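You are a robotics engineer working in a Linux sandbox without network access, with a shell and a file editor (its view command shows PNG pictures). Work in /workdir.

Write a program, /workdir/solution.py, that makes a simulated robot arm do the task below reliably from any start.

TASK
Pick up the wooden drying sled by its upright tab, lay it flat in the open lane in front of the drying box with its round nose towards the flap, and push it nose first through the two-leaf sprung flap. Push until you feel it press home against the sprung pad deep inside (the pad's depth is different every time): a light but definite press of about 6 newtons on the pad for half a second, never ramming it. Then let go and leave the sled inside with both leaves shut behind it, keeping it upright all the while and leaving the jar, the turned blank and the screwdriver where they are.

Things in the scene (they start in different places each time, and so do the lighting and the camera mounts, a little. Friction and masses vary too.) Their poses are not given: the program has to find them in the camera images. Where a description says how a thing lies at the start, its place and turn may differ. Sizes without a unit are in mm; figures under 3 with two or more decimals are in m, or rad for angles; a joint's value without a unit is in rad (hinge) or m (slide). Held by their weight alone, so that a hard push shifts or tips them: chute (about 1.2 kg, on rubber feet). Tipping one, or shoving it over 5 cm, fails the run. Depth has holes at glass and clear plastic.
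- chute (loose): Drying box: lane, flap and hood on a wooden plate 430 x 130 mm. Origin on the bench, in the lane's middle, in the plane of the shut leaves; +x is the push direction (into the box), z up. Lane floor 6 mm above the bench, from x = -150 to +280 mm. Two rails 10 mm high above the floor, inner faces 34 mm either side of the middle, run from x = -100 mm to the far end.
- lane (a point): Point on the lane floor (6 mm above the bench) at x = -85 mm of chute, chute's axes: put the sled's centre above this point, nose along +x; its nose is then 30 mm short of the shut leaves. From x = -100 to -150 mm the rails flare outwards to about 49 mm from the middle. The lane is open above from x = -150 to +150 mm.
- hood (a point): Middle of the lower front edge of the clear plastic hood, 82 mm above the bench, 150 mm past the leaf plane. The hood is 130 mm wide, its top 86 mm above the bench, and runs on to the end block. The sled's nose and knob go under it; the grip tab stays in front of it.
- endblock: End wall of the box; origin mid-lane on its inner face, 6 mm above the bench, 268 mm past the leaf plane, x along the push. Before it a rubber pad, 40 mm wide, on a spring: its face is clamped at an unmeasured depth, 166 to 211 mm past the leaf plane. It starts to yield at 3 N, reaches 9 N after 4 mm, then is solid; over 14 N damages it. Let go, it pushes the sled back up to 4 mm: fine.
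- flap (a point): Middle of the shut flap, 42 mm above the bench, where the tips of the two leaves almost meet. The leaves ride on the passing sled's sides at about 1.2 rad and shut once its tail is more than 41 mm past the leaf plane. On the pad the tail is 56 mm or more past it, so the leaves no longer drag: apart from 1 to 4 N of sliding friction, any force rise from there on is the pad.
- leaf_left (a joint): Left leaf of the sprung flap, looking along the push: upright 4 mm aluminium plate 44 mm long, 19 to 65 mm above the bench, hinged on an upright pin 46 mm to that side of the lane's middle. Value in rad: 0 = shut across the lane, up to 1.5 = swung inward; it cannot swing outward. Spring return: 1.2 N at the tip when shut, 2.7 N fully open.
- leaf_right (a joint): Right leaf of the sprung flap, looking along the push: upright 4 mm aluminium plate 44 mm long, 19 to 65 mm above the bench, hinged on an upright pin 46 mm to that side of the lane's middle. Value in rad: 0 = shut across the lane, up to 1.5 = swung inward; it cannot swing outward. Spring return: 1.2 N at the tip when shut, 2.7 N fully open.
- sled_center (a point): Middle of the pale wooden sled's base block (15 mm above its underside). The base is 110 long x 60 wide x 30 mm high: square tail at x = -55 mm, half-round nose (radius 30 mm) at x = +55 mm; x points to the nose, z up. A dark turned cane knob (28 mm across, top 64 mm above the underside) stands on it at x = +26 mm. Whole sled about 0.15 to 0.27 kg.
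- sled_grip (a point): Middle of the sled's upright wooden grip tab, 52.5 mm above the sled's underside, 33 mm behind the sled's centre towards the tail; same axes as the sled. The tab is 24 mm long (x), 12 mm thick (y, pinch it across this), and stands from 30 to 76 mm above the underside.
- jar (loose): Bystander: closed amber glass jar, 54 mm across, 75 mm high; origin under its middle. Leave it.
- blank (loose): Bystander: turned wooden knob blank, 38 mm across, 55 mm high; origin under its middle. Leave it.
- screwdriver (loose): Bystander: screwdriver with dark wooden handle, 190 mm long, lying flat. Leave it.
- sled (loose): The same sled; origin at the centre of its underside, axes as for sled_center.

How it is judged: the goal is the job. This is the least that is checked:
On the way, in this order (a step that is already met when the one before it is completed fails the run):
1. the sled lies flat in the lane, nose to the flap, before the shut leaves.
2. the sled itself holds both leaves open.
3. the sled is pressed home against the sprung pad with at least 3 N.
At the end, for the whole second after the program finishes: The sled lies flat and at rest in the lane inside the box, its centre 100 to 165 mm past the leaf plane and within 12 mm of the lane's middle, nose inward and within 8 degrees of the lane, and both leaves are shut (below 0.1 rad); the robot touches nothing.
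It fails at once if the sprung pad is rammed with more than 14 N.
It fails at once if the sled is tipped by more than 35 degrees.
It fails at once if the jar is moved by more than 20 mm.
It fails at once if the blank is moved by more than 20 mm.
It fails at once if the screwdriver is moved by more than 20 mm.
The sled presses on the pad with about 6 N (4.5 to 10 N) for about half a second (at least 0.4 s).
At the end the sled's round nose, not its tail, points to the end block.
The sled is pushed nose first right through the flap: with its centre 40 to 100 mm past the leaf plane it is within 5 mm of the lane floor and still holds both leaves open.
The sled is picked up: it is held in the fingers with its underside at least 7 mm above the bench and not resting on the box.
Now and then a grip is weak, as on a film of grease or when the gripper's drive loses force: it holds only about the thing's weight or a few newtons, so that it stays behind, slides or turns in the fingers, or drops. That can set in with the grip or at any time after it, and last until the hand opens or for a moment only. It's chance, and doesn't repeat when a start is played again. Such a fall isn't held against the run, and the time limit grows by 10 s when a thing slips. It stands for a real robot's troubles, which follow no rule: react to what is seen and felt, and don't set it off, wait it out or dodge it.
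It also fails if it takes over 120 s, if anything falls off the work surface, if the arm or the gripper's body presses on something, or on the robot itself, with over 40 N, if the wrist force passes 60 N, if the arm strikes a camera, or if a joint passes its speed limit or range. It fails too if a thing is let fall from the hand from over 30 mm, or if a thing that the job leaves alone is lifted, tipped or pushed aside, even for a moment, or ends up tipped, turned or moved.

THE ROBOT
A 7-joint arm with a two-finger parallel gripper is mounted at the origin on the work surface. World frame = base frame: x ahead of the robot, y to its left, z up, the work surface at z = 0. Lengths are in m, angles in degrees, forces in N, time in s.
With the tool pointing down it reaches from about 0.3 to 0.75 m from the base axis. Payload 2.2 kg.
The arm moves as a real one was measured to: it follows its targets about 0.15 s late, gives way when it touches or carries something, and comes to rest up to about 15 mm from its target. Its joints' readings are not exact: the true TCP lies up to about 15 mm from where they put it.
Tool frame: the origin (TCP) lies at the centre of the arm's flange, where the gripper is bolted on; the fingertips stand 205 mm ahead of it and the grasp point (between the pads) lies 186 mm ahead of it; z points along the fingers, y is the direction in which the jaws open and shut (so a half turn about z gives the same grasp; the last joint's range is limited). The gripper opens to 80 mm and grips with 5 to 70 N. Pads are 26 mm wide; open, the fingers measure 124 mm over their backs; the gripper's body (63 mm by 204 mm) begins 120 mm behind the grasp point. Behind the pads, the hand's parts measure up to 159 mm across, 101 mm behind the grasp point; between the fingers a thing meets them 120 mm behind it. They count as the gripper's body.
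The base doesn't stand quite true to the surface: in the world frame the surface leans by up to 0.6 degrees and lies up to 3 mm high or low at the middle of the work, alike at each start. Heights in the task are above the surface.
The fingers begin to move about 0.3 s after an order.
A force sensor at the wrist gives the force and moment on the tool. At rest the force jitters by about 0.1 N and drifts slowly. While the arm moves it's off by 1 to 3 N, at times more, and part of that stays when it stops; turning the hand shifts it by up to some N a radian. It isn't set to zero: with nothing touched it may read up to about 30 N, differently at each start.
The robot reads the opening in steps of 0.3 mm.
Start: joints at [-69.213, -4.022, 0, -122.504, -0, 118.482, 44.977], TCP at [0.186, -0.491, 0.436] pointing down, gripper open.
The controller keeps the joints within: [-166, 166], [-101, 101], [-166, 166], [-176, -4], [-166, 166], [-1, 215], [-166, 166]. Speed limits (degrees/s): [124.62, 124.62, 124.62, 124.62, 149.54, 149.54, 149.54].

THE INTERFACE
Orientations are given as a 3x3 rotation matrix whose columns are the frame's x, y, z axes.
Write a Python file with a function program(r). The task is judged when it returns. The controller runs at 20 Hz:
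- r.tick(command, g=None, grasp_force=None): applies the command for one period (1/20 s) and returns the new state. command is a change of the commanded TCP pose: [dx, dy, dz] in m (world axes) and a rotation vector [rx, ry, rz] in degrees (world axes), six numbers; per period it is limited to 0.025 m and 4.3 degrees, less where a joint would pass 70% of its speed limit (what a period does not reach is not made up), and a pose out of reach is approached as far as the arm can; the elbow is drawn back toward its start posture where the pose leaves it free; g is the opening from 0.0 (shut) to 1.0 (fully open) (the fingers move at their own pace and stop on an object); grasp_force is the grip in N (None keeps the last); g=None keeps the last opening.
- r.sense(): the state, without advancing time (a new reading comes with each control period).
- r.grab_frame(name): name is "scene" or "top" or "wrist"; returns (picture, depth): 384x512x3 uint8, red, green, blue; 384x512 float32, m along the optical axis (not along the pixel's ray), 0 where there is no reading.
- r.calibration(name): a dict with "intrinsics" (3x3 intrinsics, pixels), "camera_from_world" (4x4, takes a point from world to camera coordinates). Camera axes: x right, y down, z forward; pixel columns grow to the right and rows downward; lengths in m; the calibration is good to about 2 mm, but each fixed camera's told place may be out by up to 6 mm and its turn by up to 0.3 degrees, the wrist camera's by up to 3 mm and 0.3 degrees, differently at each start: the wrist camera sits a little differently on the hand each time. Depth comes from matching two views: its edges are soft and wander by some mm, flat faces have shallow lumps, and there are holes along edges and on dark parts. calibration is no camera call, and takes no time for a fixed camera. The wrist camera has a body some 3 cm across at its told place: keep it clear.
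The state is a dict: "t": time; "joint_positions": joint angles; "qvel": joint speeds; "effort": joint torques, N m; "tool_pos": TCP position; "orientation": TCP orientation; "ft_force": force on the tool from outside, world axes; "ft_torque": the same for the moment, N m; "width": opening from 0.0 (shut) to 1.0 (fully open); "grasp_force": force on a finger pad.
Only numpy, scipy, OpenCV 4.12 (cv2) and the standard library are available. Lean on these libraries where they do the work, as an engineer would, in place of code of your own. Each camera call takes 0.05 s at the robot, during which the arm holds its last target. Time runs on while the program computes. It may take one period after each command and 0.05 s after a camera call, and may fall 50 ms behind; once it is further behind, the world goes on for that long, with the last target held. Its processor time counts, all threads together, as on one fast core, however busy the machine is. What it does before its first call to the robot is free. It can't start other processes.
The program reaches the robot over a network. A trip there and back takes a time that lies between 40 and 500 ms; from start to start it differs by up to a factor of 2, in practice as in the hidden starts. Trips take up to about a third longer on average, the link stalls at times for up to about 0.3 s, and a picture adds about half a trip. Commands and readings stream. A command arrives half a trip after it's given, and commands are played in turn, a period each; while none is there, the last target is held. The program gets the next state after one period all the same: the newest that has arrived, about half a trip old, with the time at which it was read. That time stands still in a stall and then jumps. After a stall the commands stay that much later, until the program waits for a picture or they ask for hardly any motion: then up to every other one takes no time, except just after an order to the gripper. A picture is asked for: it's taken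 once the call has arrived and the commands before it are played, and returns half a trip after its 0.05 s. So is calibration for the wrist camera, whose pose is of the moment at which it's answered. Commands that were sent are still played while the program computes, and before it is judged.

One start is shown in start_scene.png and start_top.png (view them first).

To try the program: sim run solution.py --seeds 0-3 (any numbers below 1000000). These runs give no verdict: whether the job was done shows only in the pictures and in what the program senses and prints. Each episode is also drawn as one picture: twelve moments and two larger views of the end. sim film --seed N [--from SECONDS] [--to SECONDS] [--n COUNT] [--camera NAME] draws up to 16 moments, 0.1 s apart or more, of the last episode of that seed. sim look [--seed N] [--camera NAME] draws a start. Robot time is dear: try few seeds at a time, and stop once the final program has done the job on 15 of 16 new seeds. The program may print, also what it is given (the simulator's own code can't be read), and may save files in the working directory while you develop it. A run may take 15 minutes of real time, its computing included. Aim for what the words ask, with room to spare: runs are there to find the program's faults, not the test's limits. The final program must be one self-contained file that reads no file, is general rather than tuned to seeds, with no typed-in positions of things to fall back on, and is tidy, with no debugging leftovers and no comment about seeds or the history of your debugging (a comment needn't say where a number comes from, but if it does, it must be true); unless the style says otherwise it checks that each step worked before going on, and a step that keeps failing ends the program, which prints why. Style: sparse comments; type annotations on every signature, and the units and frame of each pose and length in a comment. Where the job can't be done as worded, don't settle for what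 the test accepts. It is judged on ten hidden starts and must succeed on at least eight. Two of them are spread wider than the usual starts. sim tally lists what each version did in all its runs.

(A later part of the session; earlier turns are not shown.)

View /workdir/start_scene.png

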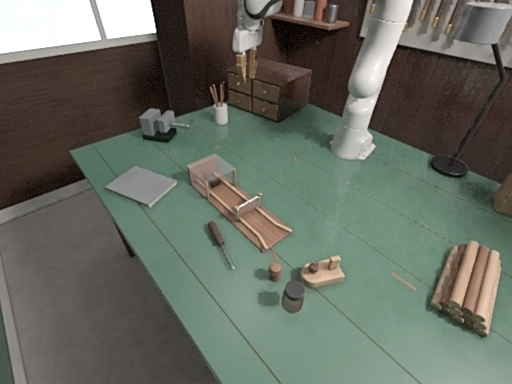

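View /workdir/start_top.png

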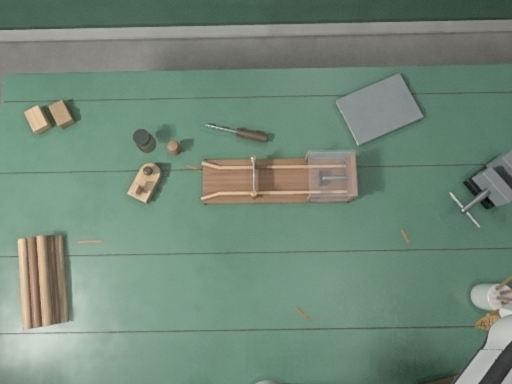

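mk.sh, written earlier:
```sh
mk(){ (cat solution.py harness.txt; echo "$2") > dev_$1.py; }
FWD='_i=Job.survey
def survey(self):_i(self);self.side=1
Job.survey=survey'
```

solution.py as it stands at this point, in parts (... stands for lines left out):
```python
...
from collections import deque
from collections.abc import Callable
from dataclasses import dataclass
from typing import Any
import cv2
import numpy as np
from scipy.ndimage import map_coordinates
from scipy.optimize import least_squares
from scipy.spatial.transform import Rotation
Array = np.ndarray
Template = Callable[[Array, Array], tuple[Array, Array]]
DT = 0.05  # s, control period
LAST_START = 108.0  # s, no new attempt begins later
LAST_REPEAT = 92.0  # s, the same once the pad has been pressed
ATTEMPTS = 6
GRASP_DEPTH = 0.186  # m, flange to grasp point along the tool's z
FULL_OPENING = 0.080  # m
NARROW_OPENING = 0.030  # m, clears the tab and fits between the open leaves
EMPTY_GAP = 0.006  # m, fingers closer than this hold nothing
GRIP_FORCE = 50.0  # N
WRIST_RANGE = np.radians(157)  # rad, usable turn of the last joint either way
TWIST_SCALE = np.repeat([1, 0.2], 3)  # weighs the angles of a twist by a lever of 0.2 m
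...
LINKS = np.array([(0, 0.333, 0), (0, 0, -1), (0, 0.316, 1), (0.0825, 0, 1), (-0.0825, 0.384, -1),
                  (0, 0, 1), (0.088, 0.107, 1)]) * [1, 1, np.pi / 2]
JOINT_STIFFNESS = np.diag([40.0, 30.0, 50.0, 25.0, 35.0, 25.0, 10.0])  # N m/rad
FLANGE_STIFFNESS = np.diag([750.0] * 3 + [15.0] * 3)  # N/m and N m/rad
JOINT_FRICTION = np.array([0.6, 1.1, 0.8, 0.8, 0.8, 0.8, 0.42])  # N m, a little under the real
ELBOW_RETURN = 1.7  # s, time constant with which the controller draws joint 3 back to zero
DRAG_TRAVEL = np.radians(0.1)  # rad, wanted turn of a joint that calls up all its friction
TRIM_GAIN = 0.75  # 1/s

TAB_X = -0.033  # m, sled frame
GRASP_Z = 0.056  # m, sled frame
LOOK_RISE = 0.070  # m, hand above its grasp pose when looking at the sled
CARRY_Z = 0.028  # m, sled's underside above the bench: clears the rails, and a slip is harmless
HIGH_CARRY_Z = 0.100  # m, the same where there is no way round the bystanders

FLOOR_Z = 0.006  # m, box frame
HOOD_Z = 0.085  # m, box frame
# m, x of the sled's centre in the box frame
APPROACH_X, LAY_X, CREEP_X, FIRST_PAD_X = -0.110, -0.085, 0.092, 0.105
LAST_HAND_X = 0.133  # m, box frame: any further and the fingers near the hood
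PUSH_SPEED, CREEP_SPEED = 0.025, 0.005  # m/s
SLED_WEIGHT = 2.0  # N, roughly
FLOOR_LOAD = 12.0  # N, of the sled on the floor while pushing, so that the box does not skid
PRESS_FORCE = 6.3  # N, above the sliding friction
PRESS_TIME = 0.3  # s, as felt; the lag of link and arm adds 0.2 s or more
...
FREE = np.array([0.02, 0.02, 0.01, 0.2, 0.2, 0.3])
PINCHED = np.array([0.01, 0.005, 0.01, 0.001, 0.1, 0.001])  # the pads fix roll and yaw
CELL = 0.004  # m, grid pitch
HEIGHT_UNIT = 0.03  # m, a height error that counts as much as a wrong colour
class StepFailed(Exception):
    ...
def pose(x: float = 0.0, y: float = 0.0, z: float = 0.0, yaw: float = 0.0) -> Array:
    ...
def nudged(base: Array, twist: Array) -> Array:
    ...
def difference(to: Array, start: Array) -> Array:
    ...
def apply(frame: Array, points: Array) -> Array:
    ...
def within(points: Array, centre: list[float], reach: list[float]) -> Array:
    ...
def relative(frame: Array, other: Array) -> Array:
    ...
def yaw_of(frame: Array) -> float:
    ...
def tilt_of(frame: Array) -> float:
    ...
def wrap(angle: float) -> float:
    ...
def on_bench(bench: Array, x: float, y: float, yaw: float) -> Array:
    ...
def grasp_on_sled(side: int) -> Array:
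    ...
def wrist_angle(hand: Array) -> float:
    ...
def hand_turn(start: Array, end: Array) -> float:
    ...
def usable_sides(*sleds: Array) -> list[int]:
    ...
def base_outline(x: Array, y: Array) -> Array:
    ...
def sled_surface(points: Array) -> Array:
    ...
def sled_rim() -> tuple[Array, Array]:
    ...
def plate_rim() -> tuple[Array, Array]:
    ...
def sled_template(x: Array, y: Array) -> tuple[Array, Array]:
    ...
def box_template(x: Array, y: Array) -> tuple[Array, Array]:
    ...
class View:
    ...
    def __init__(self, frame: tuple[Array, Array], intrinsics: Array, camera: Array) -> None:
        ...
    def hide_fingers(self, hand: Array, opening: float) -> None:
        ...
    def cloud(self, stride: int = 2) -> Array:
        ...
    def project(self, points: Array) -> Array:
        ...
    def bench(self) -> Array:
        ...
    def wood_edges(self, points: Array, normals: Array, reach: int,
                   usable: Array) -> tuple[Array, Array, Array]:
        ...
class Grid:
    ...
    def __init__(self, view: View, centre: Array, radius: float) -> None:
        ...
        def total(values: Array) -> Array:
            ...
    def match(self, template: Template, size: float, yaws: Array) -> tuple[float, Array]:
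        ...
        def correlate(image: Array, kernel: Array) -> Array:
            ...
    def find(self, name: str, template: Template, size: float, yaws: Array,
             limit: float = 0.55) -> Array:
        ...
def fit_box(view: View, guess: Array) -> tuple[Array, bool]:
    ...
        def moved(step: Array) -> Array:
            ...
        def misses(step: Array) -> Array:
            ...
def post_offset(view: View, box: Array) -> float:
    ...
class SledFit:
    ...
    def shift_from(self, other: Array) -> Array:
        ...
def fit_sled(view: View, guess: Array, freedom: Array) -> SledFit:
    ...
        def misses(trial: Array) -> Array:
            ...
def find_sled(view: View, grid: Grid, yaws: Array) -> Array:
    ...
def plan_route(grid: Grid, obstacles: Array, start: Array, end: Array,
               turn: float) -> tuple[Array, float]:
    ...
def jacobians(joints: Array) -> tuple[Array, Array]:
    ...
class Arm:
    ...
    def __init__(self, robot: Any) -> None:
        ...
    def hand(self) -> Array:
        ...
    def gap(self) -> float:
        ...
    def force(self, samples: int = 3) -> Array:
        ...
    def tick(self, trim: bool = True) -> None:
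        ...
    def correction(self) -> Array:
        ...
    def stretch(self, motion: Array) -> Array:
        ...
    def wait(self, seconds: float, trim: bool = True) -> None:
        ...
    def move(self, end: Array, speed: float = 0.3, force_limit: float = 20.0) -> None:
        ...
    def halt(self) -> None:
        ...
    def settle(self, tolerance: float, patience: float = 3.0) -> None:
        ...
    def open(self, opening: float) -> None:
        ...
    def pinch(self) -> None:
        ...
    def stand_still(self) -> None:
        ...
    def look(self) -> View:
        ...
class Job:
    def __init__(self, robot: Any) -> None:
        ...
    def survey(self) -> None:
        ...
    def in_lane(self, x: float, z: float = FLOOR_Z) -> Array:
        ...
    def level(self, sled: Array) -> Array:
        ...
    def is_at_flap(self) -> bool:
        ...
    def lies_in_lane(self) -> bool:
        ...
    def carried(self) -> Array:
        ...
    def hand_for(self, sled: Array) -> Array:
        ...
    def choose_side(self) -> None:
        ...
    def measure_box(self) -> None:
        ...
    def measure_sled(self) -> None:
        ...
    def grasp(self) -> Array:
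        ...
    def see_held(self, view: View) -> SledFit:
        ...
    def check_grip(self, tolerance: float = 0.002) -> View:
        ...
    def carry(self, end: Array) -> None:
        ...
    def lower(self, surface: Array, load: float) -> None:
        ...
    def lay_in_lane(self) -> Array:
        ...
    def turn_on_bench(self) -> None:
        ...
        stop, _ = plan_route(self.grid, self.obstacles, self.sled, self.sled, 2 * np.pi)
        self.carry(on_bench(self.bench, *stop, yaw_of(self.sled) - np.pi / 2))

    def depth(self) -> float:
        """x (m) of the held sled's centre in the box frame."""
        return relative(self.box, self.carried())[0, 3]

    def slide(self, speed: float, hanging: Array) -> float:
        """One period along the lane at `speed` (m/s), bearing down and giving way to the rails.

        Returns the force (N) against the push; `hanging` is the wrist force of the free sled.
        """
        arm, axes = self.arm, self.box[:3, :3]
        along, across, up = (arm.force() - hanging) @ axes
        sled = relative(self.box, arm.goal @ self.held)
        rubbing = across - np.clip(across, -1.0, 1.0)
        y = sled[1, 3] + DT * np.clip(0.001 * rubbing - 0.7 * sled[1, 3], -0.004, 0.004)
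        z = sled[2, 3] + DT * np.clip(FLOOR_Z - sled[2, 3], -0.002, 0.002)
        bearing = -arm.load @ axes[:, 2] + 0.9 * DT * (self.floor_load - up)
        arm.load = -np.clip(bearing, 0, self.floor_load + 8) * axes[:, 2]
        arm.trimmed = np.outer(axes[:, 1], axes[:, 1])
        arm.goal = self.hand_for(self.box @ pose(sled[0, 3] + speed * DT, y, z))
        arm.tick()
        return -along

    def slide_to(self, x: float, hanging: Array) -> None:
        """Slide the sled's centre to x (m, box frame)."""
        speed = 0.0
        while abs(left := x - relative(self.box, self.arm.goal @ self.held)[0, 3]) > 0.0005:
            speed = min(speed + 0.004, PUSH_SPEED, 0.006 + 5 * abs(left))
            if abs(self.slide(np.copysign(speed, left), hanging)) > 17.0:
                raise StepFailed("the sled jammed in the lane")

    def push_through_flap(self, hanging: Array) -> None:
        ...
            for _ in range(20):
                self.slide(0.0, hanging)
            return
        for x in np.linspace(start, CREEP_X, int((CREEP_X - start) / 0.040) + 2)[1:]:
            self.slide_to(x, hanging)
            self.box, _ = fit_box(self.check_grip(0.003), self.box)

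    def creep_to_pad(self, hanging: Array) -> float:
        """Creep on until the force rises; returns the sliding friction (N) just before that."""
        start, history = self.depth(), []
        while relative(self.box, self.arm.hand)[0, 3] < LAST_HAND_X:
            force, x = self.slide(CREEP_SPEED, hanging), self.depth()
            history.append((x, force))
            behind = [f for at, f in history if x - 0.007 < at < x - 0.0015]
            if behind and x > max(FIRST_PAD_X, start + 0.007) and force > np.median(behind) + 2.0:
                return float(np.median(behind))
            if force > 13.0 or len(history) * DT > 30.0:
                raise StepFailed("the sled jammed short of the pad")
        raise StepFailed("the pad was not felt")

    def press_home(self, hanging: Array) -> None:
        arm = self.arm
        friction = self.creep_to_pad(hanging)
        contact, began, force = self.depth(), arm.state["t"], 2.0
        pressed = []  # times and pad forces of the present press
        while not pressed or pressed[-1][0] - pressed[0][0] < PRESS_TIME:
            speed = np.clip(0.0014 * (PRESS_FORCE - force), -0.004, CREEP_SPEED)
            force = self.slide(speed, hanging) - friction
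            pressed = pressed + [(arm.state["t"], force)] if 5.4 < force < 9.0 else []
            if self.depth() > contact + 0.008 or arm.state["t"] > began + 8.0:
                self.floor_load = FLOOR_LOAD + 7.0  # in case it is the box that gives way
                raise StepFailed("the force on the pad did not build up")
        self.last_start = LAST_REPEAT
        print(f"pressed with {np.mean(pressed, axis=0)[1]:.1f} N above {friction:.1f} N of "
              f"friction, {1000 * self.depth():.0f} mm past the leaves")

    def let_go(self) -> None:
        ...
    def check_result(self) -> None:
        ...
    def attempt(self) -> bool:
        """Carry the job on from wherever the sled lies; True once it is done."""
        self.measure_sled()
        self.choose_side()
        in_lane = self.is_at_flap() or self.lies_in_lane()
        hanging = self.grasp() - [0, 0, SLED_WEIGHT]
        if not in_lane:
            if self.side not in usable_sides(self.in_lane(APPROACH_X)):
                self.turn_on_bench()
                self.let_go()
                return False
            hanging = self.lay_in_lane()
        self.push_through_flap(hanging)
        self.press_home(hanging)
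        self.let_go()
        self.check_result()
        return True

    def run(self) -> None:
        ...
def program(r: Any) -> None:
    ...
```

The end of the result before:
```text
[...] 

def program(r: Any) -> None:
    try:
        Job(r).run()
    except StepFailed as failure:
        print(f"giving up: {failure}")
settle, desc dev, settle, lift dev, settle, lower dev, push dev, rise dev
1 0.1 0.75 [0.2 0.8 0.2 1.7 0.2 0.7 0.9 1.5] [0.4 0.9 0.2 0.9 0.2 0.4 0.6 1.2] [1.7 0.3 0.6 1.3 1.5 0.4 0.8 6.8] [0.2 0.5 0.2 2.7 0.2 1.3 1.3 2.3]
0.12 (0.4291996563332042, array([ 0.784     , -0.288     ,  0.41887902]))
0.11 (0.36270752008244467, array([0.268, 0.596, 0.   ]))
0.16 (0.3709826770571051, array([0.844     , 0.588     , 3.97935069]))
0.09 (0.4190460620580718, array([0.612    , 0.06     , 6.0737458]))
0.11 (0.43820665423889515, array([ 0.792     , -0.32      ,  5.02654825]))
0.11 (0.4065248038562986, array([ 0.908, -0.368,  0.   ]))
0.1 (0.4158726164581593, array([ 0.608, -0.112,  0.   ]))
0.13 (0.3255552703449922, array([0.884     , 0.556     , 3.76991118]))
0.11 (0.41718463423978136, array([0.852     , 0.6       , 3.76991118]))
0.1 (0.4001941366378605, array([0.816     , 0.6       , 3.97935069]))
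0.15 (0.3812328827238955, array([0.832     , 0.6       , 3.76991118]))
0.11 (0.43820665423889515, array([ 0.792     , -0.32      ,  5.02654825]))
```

```bash
cd /workdir; python3 - <<'E'
s=open('solution.py').read()
def rep(a,b):
    global s
    assert s.count(a)==1,a
    s=s.replace(a,b)
def between(a,b,new):
    global s
    i=s.index(a);j=s.index(b,i);s=s[:i]+new+s[j:]
rep('and a slip is harmless','yet a drop is short')
rep('clears the rails, yet','clears the rails, yet')
rep('''hanging: Array) -> float:
        """One period''','''hanging: Array) -> tuple[float, float]:
        """One period''')
rep('Returns the force (N) against the push; `hanging` is the wrist force of the free sled.','Returns the forces (N) against the push and from the floor, which count from `hanging`,\n        the wrist force (world axes) of the freely hanging sled.')
rep('        return -along\n','        return -along, max(up, SLED_WEIGHT)\n')
rep('left), hanging)) > 17.0','left), hanging)[0]) > 17.0')
between('    def creep_to_pad','            if force > 13.0','''    def creep_to_pad(self, hanging: Array) -> float:
        """Creep on until the force rises; returns the coefficient of friction just before that."""
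        start, history = self.depth(), []
        while relative(self.box, self.arm.hand)[0, 3] < LAST_HAND_X:
            force, load = self.slide(CREEP_SPEED, hanging)
            x = self.depth()
            history.append((x, force / load))
            behind = [ratio for at, ratio in history if x - 0.007 < at < x - 0.0015]
            if behind and x > max(FIRST_PAD_X, start + 0.007):
                friction = float(np.median(behind))
                if force > friction * load + 2.0:
                    return friction
''')
rep('''            force = self.slide(speed, hanging) - friction
''','''            push, load = self.slide(speed, hanging)
            force = push - friction * load
''')
rep('''N above {friction:.1f} N of "
              f"friction, {1000''','''N above {friction * load:.1f} N "
              f"of friction, {1000''')
open('solution.py','w').write(s)
E
awk 'length>100{print FILENAME": "FNR}' solution.py; sim run solution.py --seeds 100-107 | grep -v peaks_none
```

```text
seed 100: ran (97.04 s, 2.1 s of it while the program computed)
  peaks (forces smoothed over 0.04 s; joint_speed as a share of its limit): {'wrist_N': 13.65, 'joint_speed': 0.6}
  printed:
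    at 15.5 s: the grip lost its force
    at 28.6 s: the sled has shifted in the fingers
    pressed with 5.5 N above 3.3 N of friction, 150 mm past the leaves
    done: the sled is home and both leaves are shut
seed 101: ran (69.62 s, 1.93 s of it while the program computed)
  peaks (forces smoothed over 0.04 s; joint_speed as a share of its limit): {'wrist_N': 13.19, 'joint_speed': 0.39}
  printed:
    pressed with 5.6 N above 2.9 N of friction, 143 mm past the leaves
    done: the sled is home and both leaves are shut
seed 102: ran (86.43 s, 1.96 s of it while the program computed)
  peaks (forces smoothed over 0.04 s; joint_speed as a share of its limit): {'wrist_N': 14.6, 'joint_speed': 0.4}
  printed:
    at 26.4 s: the sled has shifted in the fingers
    pressed with 5.5 N above 3.4 N of friction, 141 mm past the leaves
    done: the sled is home and both leaves are shut
seed 103: ran (75.28 s, 1.97 s of it while the program computed)
  peaks (forces smoothed over 0.04 s; joint_speed as a share of its limit): {'wrist_N': 13.5, 'joint_speed': 0.64}
  printed:
    pressed with 5.6 N above 2.7 N of friction, 156 mm past the leaves
    done: the sled is home and both leaves are shut
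seed 104: ran (68.47 s, 2.0 s of it while the program computed)
  peaks (forces smoothed over 0.04 s; joint_speed as a share of its limit): {'wrist_N': 13.08, 'joint_speed': 0.37}
  printed:
    pressed with 5.6 N above 2.5 N of friction, 151 mm past the leaves
    done: the sled is home and both leaves are shut
seed 105: ran (64.04 s, 1.97 s of it while the program computed)
  peaks (forces smoothed over 0.04 s; joint_speed as a share of its limit): {'wrist_N': 13.62, 'joint_speed': 0.45}
  printed:
    pressed with 5.6 N above 3.2 N of friction, 142 mm past the leaves
    done: the sled is home and both leaves are shut
seed 106: ran (64.86 s, 1.67 s of it while the program computed)
  peaks (forces smoothed over 0.04 s; joint_speed as a share of its limit): {'wrist_N': 12.89, 'joint_speed': 0.43}
  printed:
    pressed with 5.6 N above 2.6 N of friction, 138 mm past the leaves
    done: the sled is home and both leaves are shut
seed 107: ran (58.73 s, 1.98 s of it while the program computed)
  peaks (forces smoothed over 0.04 s; joint_speed as a share of its limit): {'wrist_N': 12.59, 'joint_speed': 0.53}
  printed:
    pressed with 5.6 N above 2.3 N of friction, 118 mm past the leaves
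    done: the sled is home and both leaves are shut
seed 100 drawn, picture: /workdir/pics/film_33_100.png
seed 101 drawn, picture: /workdir/pics/film_33_101.png
seed 102 drawn, picture: /workdir/pics/film_33_102.png
seed 103 drawn, picture: /workdir/pics/film_33_103.png
seed 104 drawn, picture: /workdir/pics/film_33_104.png
seed 105 drawn, picture: /workdir/pics/film_33_105.png
seed 106 drawn, picture: /workdir/pics/film_33_106.png
seed 107 drawn, picture: /workdir/pics/film_33_107.png
8 run
```

```bash
cd /workdir; sim run solution.py --seeds 108-115 | grep -v drawn; sim tally; python3 -c "
import cv2,glob,numpy as np
im=[cv2.resize(cv2.imread(glob.glob(f'pics/film_*_{s}.png')[-1])[675:],None,fx=.53,fy=.53,interpolation=cv2.INTER_AREA) for s in range(100,116)]
im+=[im[0]*0]*2
cv2.imwrite('m.png',np.vstack([np.hstack(im[i:i+3]) for i in range(0,18,3)]))"
```

View /workdir/m.png

```text
seed 108: ran (66.8 s, 1.73 s of it while the program computed)
  peaks (forces smoothed over 0.04 s; joint_speed as a share of its limit): {'wrist_N': 12.61, 'joint_speed': 0.44}
  printed:
    pressed with 5.5 N above 2.1 N of friction, 146 mm past the leaves
    done: the sled is home and both leaves are shut
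seed 109: ran (63.73 s, 1.77 s of it while the program computed)
  peaks (forces smoothed over 0.04 s; joint_speed as a share of its limit): {'wrist_N': 13.0, 'joint_speed': 0.5}
  printed:
    pressed with 5.5 N above 2.9 N of friction, 134 mm past the leaves
    done: the sled is home and both leaves are shut
seed 110: ran (73.76 s, 1.78 s of it while the program computed)
  peaks (forces smoothed over 0.04 s; joint_speed as a share of its limit): {'wrist_N': 13.68, 'joint_speed': 0.4}
  printed:
    pressed with 5.6 N above 3.1 N of friction, 146 mm past the leaves
    done: the sled is home and both leaves are shut
seed 111: ran (95.48 s, 2.15 s of it while the program computed)
  peaks (forces smoothed over 0.04 s; joint_speed as a share of its limit): {'wrist_N': 14.46, 'joint_speed': 0.31}
  printed:
    at 15.6 s: the grip lost its force
    at 30.1 s: the sled has shifted in the fingers
    pressed with 5.6 N above 3.5 N of friction, 148 mm past the leaves
    done: the sled is home and both leaves are shut
seed 112: ran (66.2 s, 1.88 s of it while the program computed)
  peaks (forces smoothed over 0.04 s; joint_speed as a share of its limit): {'wrist_N': 12.33, 'joint_speed': 0.35}
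  printed:
    pressed with 5.5 N above 2.3 N of friction, 158 mm past the leaves
    done: the sled is home and both leaves are shut
seed 113: ran (61.5 s, 1.75 s of it while the program computed)
  peaks (forces smoothed over 0.04 s; joint_speed as a share of its limit): {'wrist_N': 13.12, 'joint_speed': 0.45}
  printed:
    pressed with 5.6 N above 3.2 N of friction, 124 mm past the leaves
    done: the sled is home and both leaves are shut
seed 114: ran (70.33 s, 1.65 s of it while the program computed)
  peaks (forces smoothed over 0.04 s; joint_speed as a share of its limit): {'wrist_N': 13.55, 'joint_speed': 0.61}
  printed:
    pressed with 5.5 N above 2.8 N of friction, 157 mm past the leaves
    done: the sled is home and both leaves are shut
seed 115: ran (70.29 s, 1.77 s of it while the program computed)
  peaks (forces smoothed over 0.04 s; joint_speed as a share of its limit): {'wrist_N': 12.99, 'joint_speed': 0.69}
  printed:
    pressed with 5.5 N above 2.8 N of friction, 154 mm past the leaves
    done: the sled is home and both leaves are shut
8 run
versions 1-2: 4 runs
version 3, dev.py: 2 runs, on seeds 0-1; peak wrist force 15 N, highest fall 26 mm, largest shift of a thing to be left alone 120 mm
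version 4, dev.py: 3 runs, on seeds 0-2; peak wrist force 13 N, highest fall 0 mm, largest shift of a thing to be left alone 0 mm
version 5, dev.py: 8 runs, on seeds 3-10; peak wrist force 14 N, highest fall 0 mm, largest shift of a thing to be left alone 0 mm
version 6, dev_a.py: 1 runs, on seeds 3; peak wrist force 13 N, highest fall 0 mm, largest shift of a thing to be left alone 0 mm
version 7, dev_b.py: 1 runs, on seeds 5; peak wrist force 13 N, highest fall 13 mm, largest shift of a thing to be left alone 0 mm
version 8, dev_c.py: 1 runs, on seeds 6; peak wrist force 14 N, highest fall 0 mm, largest shift of a thing to be left alone 0 mm
version 9, dev_d.py: 1 runs, on seeds 8; peak wrist force 15 N, highest fall 0 mm, largest shift of a thing to be left alone 0 mm
version 10, dev_a.py: 1 runs, on seeds 3; peak wrist force 13 N, highest fall 0 mm, largest shift of a thing to be left alone 0 mm
version 11, dev_b.py: 1 runs, on seeds 2; peak wrist force 20 N, highest fall 6 mm, largest shift of a thing to be left alone 0 mm
version 12, dev_c.py: 1 runs, on seeds 6; peak wrist force 13 N, highest fall 0 mm, largest shift of a thing to be left alone 0 mm
version 13, dev_d.py: 1 runs, on seeds 8; peak wrist force 20 N, highest fall 0 mm, largest shift of a thing to be left alone 0 mm
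version 14, solution.py as it stands: 16 runs, on seeds 100-115; peak wrist force 15 N, highest fall 1 mm, largest shift of a thing to be left alone 0 mm
```

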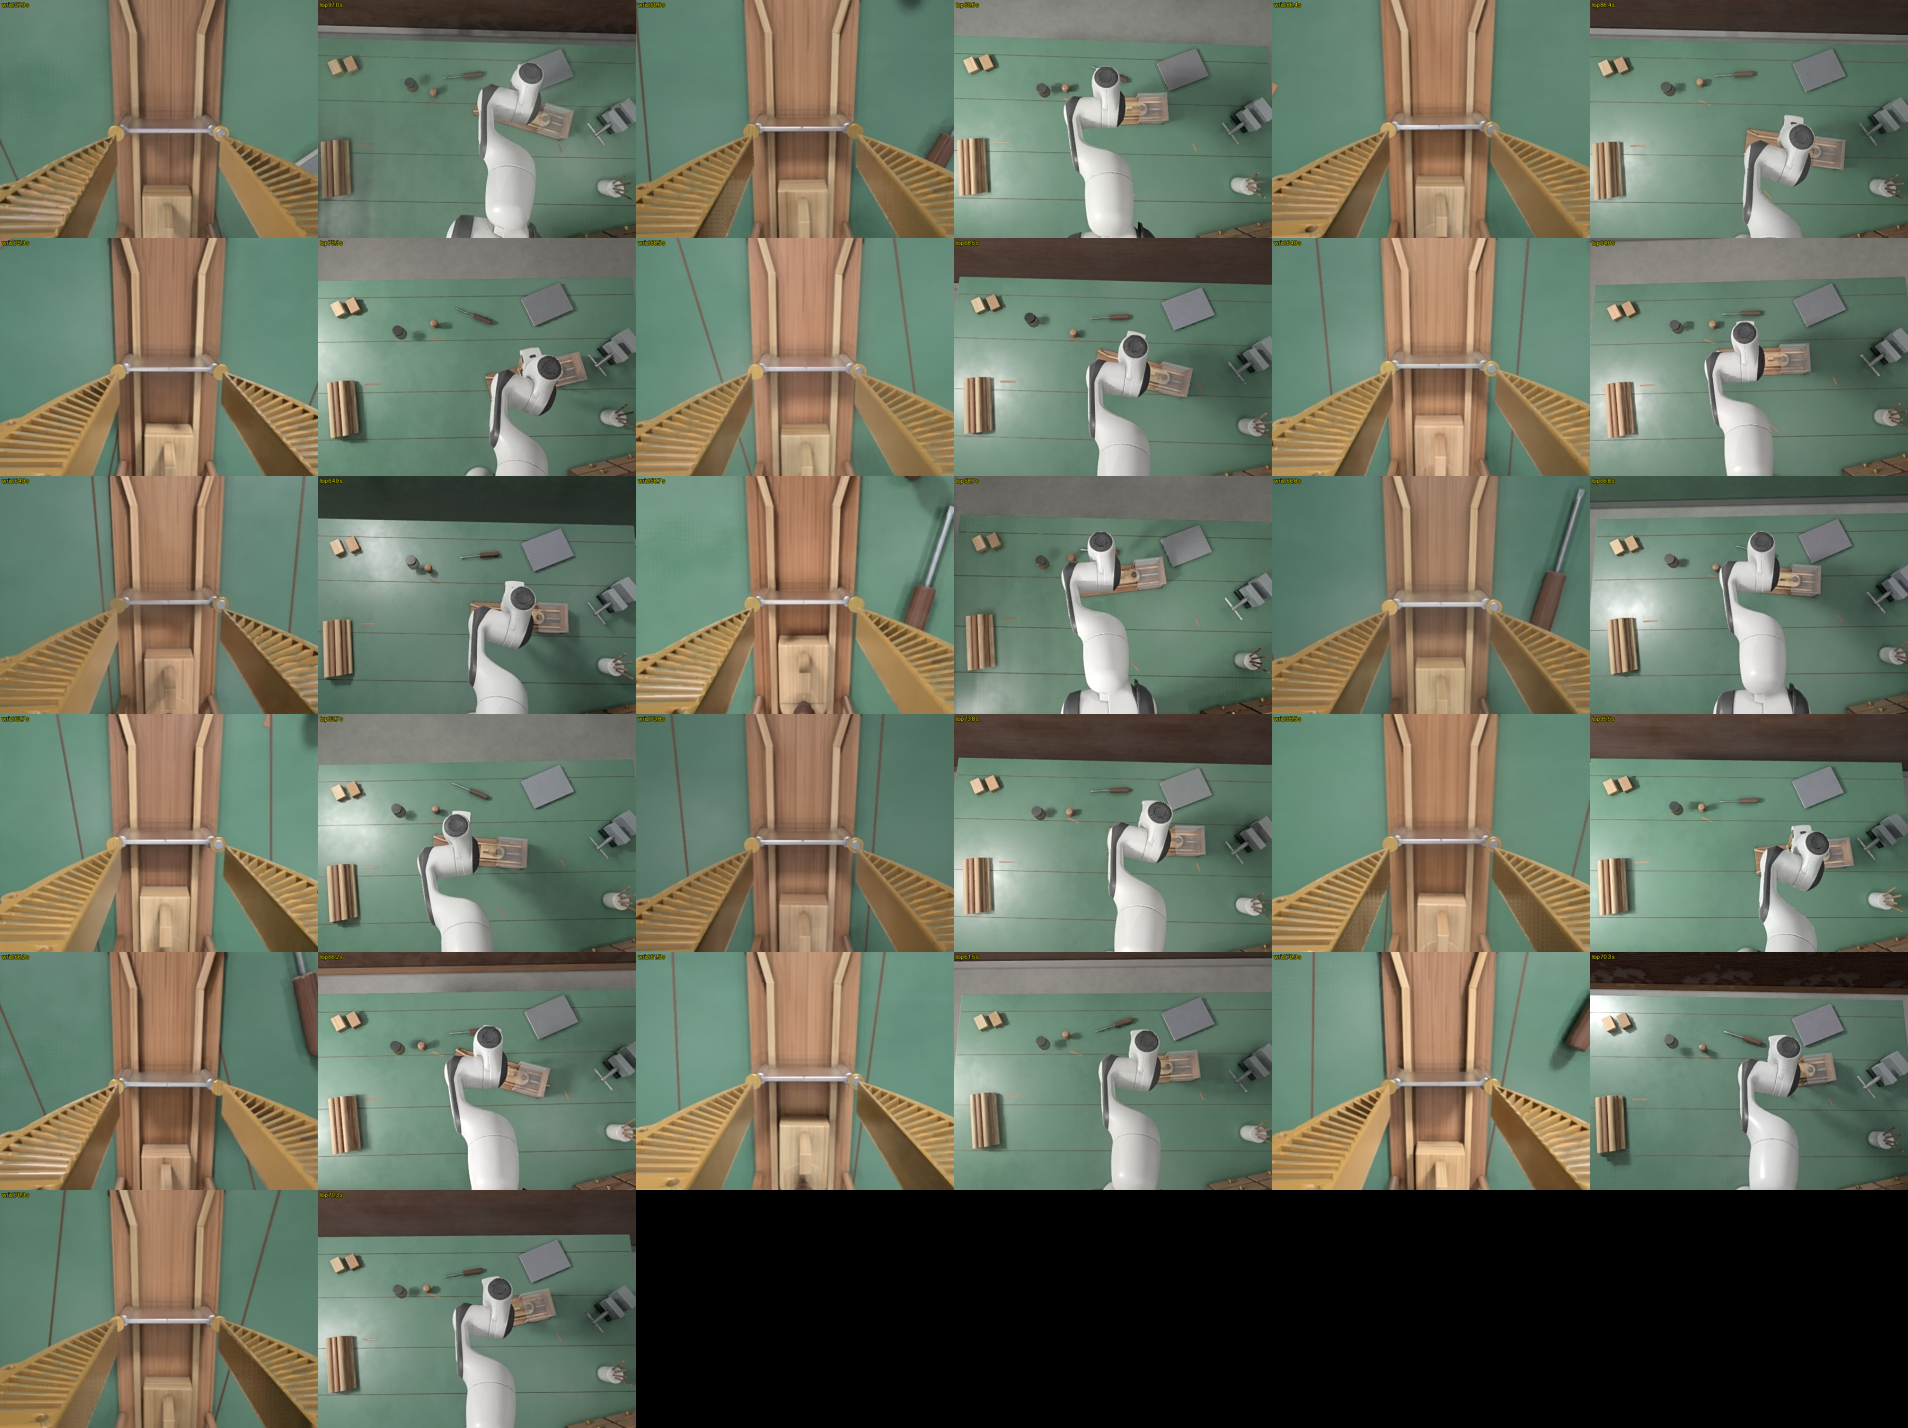

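```bash
cd /workdir; sim film --seed 102 --from 20 --to 32 --n 8 --camera scene; python3 - <<'E'
import ast,pickle,numpy as np
from solution import *
t=ast.parse(open('solution.py').read())
print('unannotated',[f.name for f in ast.walk(t) if isinstance(f,ast.FunctionDef) and (f.returns is None or any(a.annotation is None and a.arg!='self' for a in f.args.args))])
for fn in 'r2592508 r2592493 r2592945 r2593015 r2597583 r2597844 r2598627 r2598028'.split():
    L,_=pickle.load(open(f'data/{fn}.pkl','rb'));i=[k for k,l in enumerate(L) if l[0]=='press_home'];S=L[i[0]-50:i[-1]+30]
    f=np.array([-l[1]['ft_force']@l[4][:3,0] for l in S]);f-=np.median(f[:20]);tt=np.array([l[1]['t'] for l in S])
    print(fn,'peak %.1f'%f.max(),'s>4.5: %.2f'%np.ptp(tt[f>4.5]),'s>5.4: %.2f'%np.ptp(tt[f>5.4]))
E
grep -n -i "seed\|debug\|open(\"" solution.py; mkdir -p dev; mv a.py base.py dev*.py fake.py kin.py off.py plot.py probe*.py show.py *.txt mk.sh m*.png data dev/; ls . ; cp $(ls -t pics/* | head -1) dev/last.png
```

View /workdir/dev/last.png

```text
picture: /workdir/pics/part_0_102.png
unannotated []
r2592508 peak 5.9 s>4.5: 1.40 s>5.4: 0.79
r2592493 peak 6.2 s>4.5: 1.30 s>5.4: 0.97
r2592945 peak 5.8 s>4.5: 1.55 s>5.4: 0.66
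r2593015 peak 6.2 s>4.5: 1.85 s>5.4: 1.25
r2597583 peak 6.1 s>4.5: 1.45 s>5.4: 0.85
r2597844 peak 5.6 s>4.5: 1.50 s>5.4: 0.45
r2598627 peak 5.9 s>4.5: 1.34 s>5.4: 0.84
r2598028 peak 5.5 s>4.5: 2.02 s>5.4: 1.05
dev
pics
solution.py
start_scene.png
start_top.png
```

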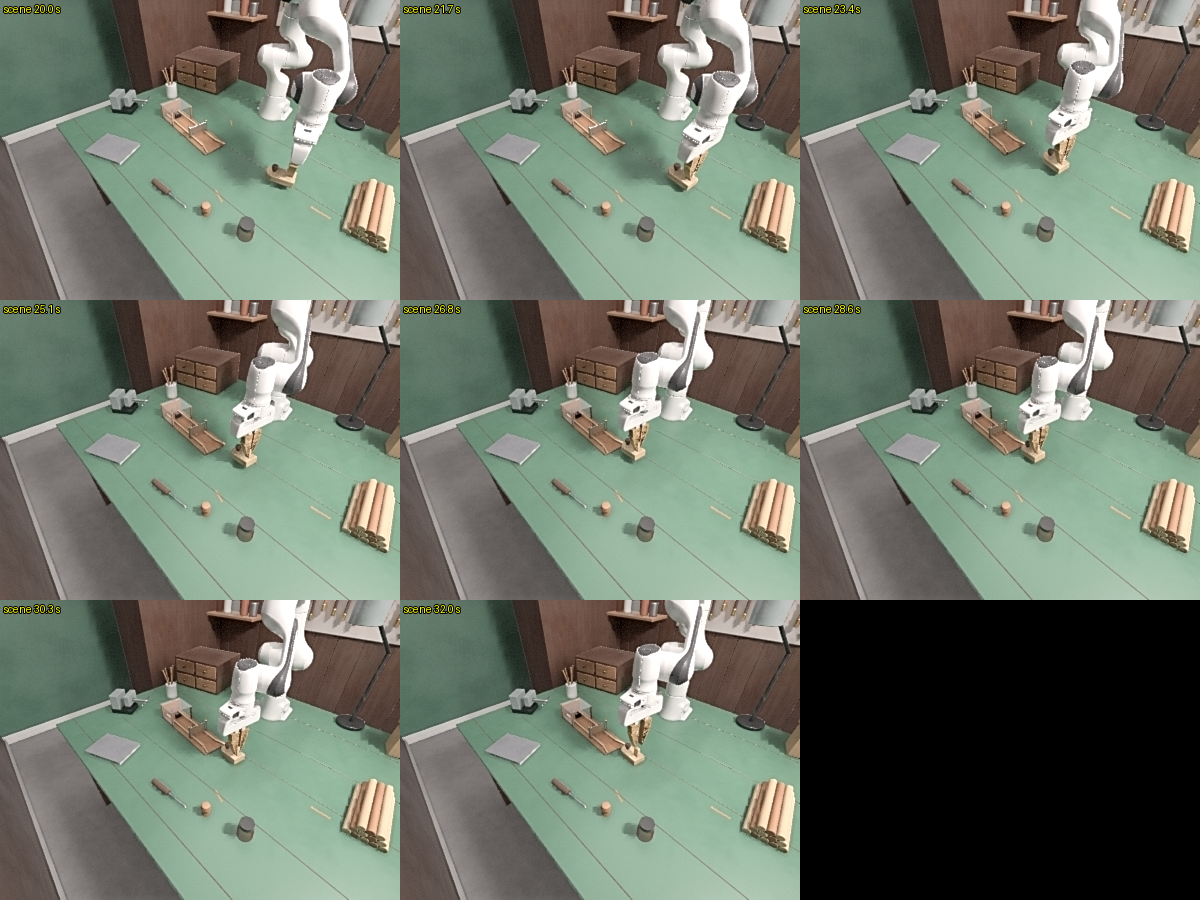

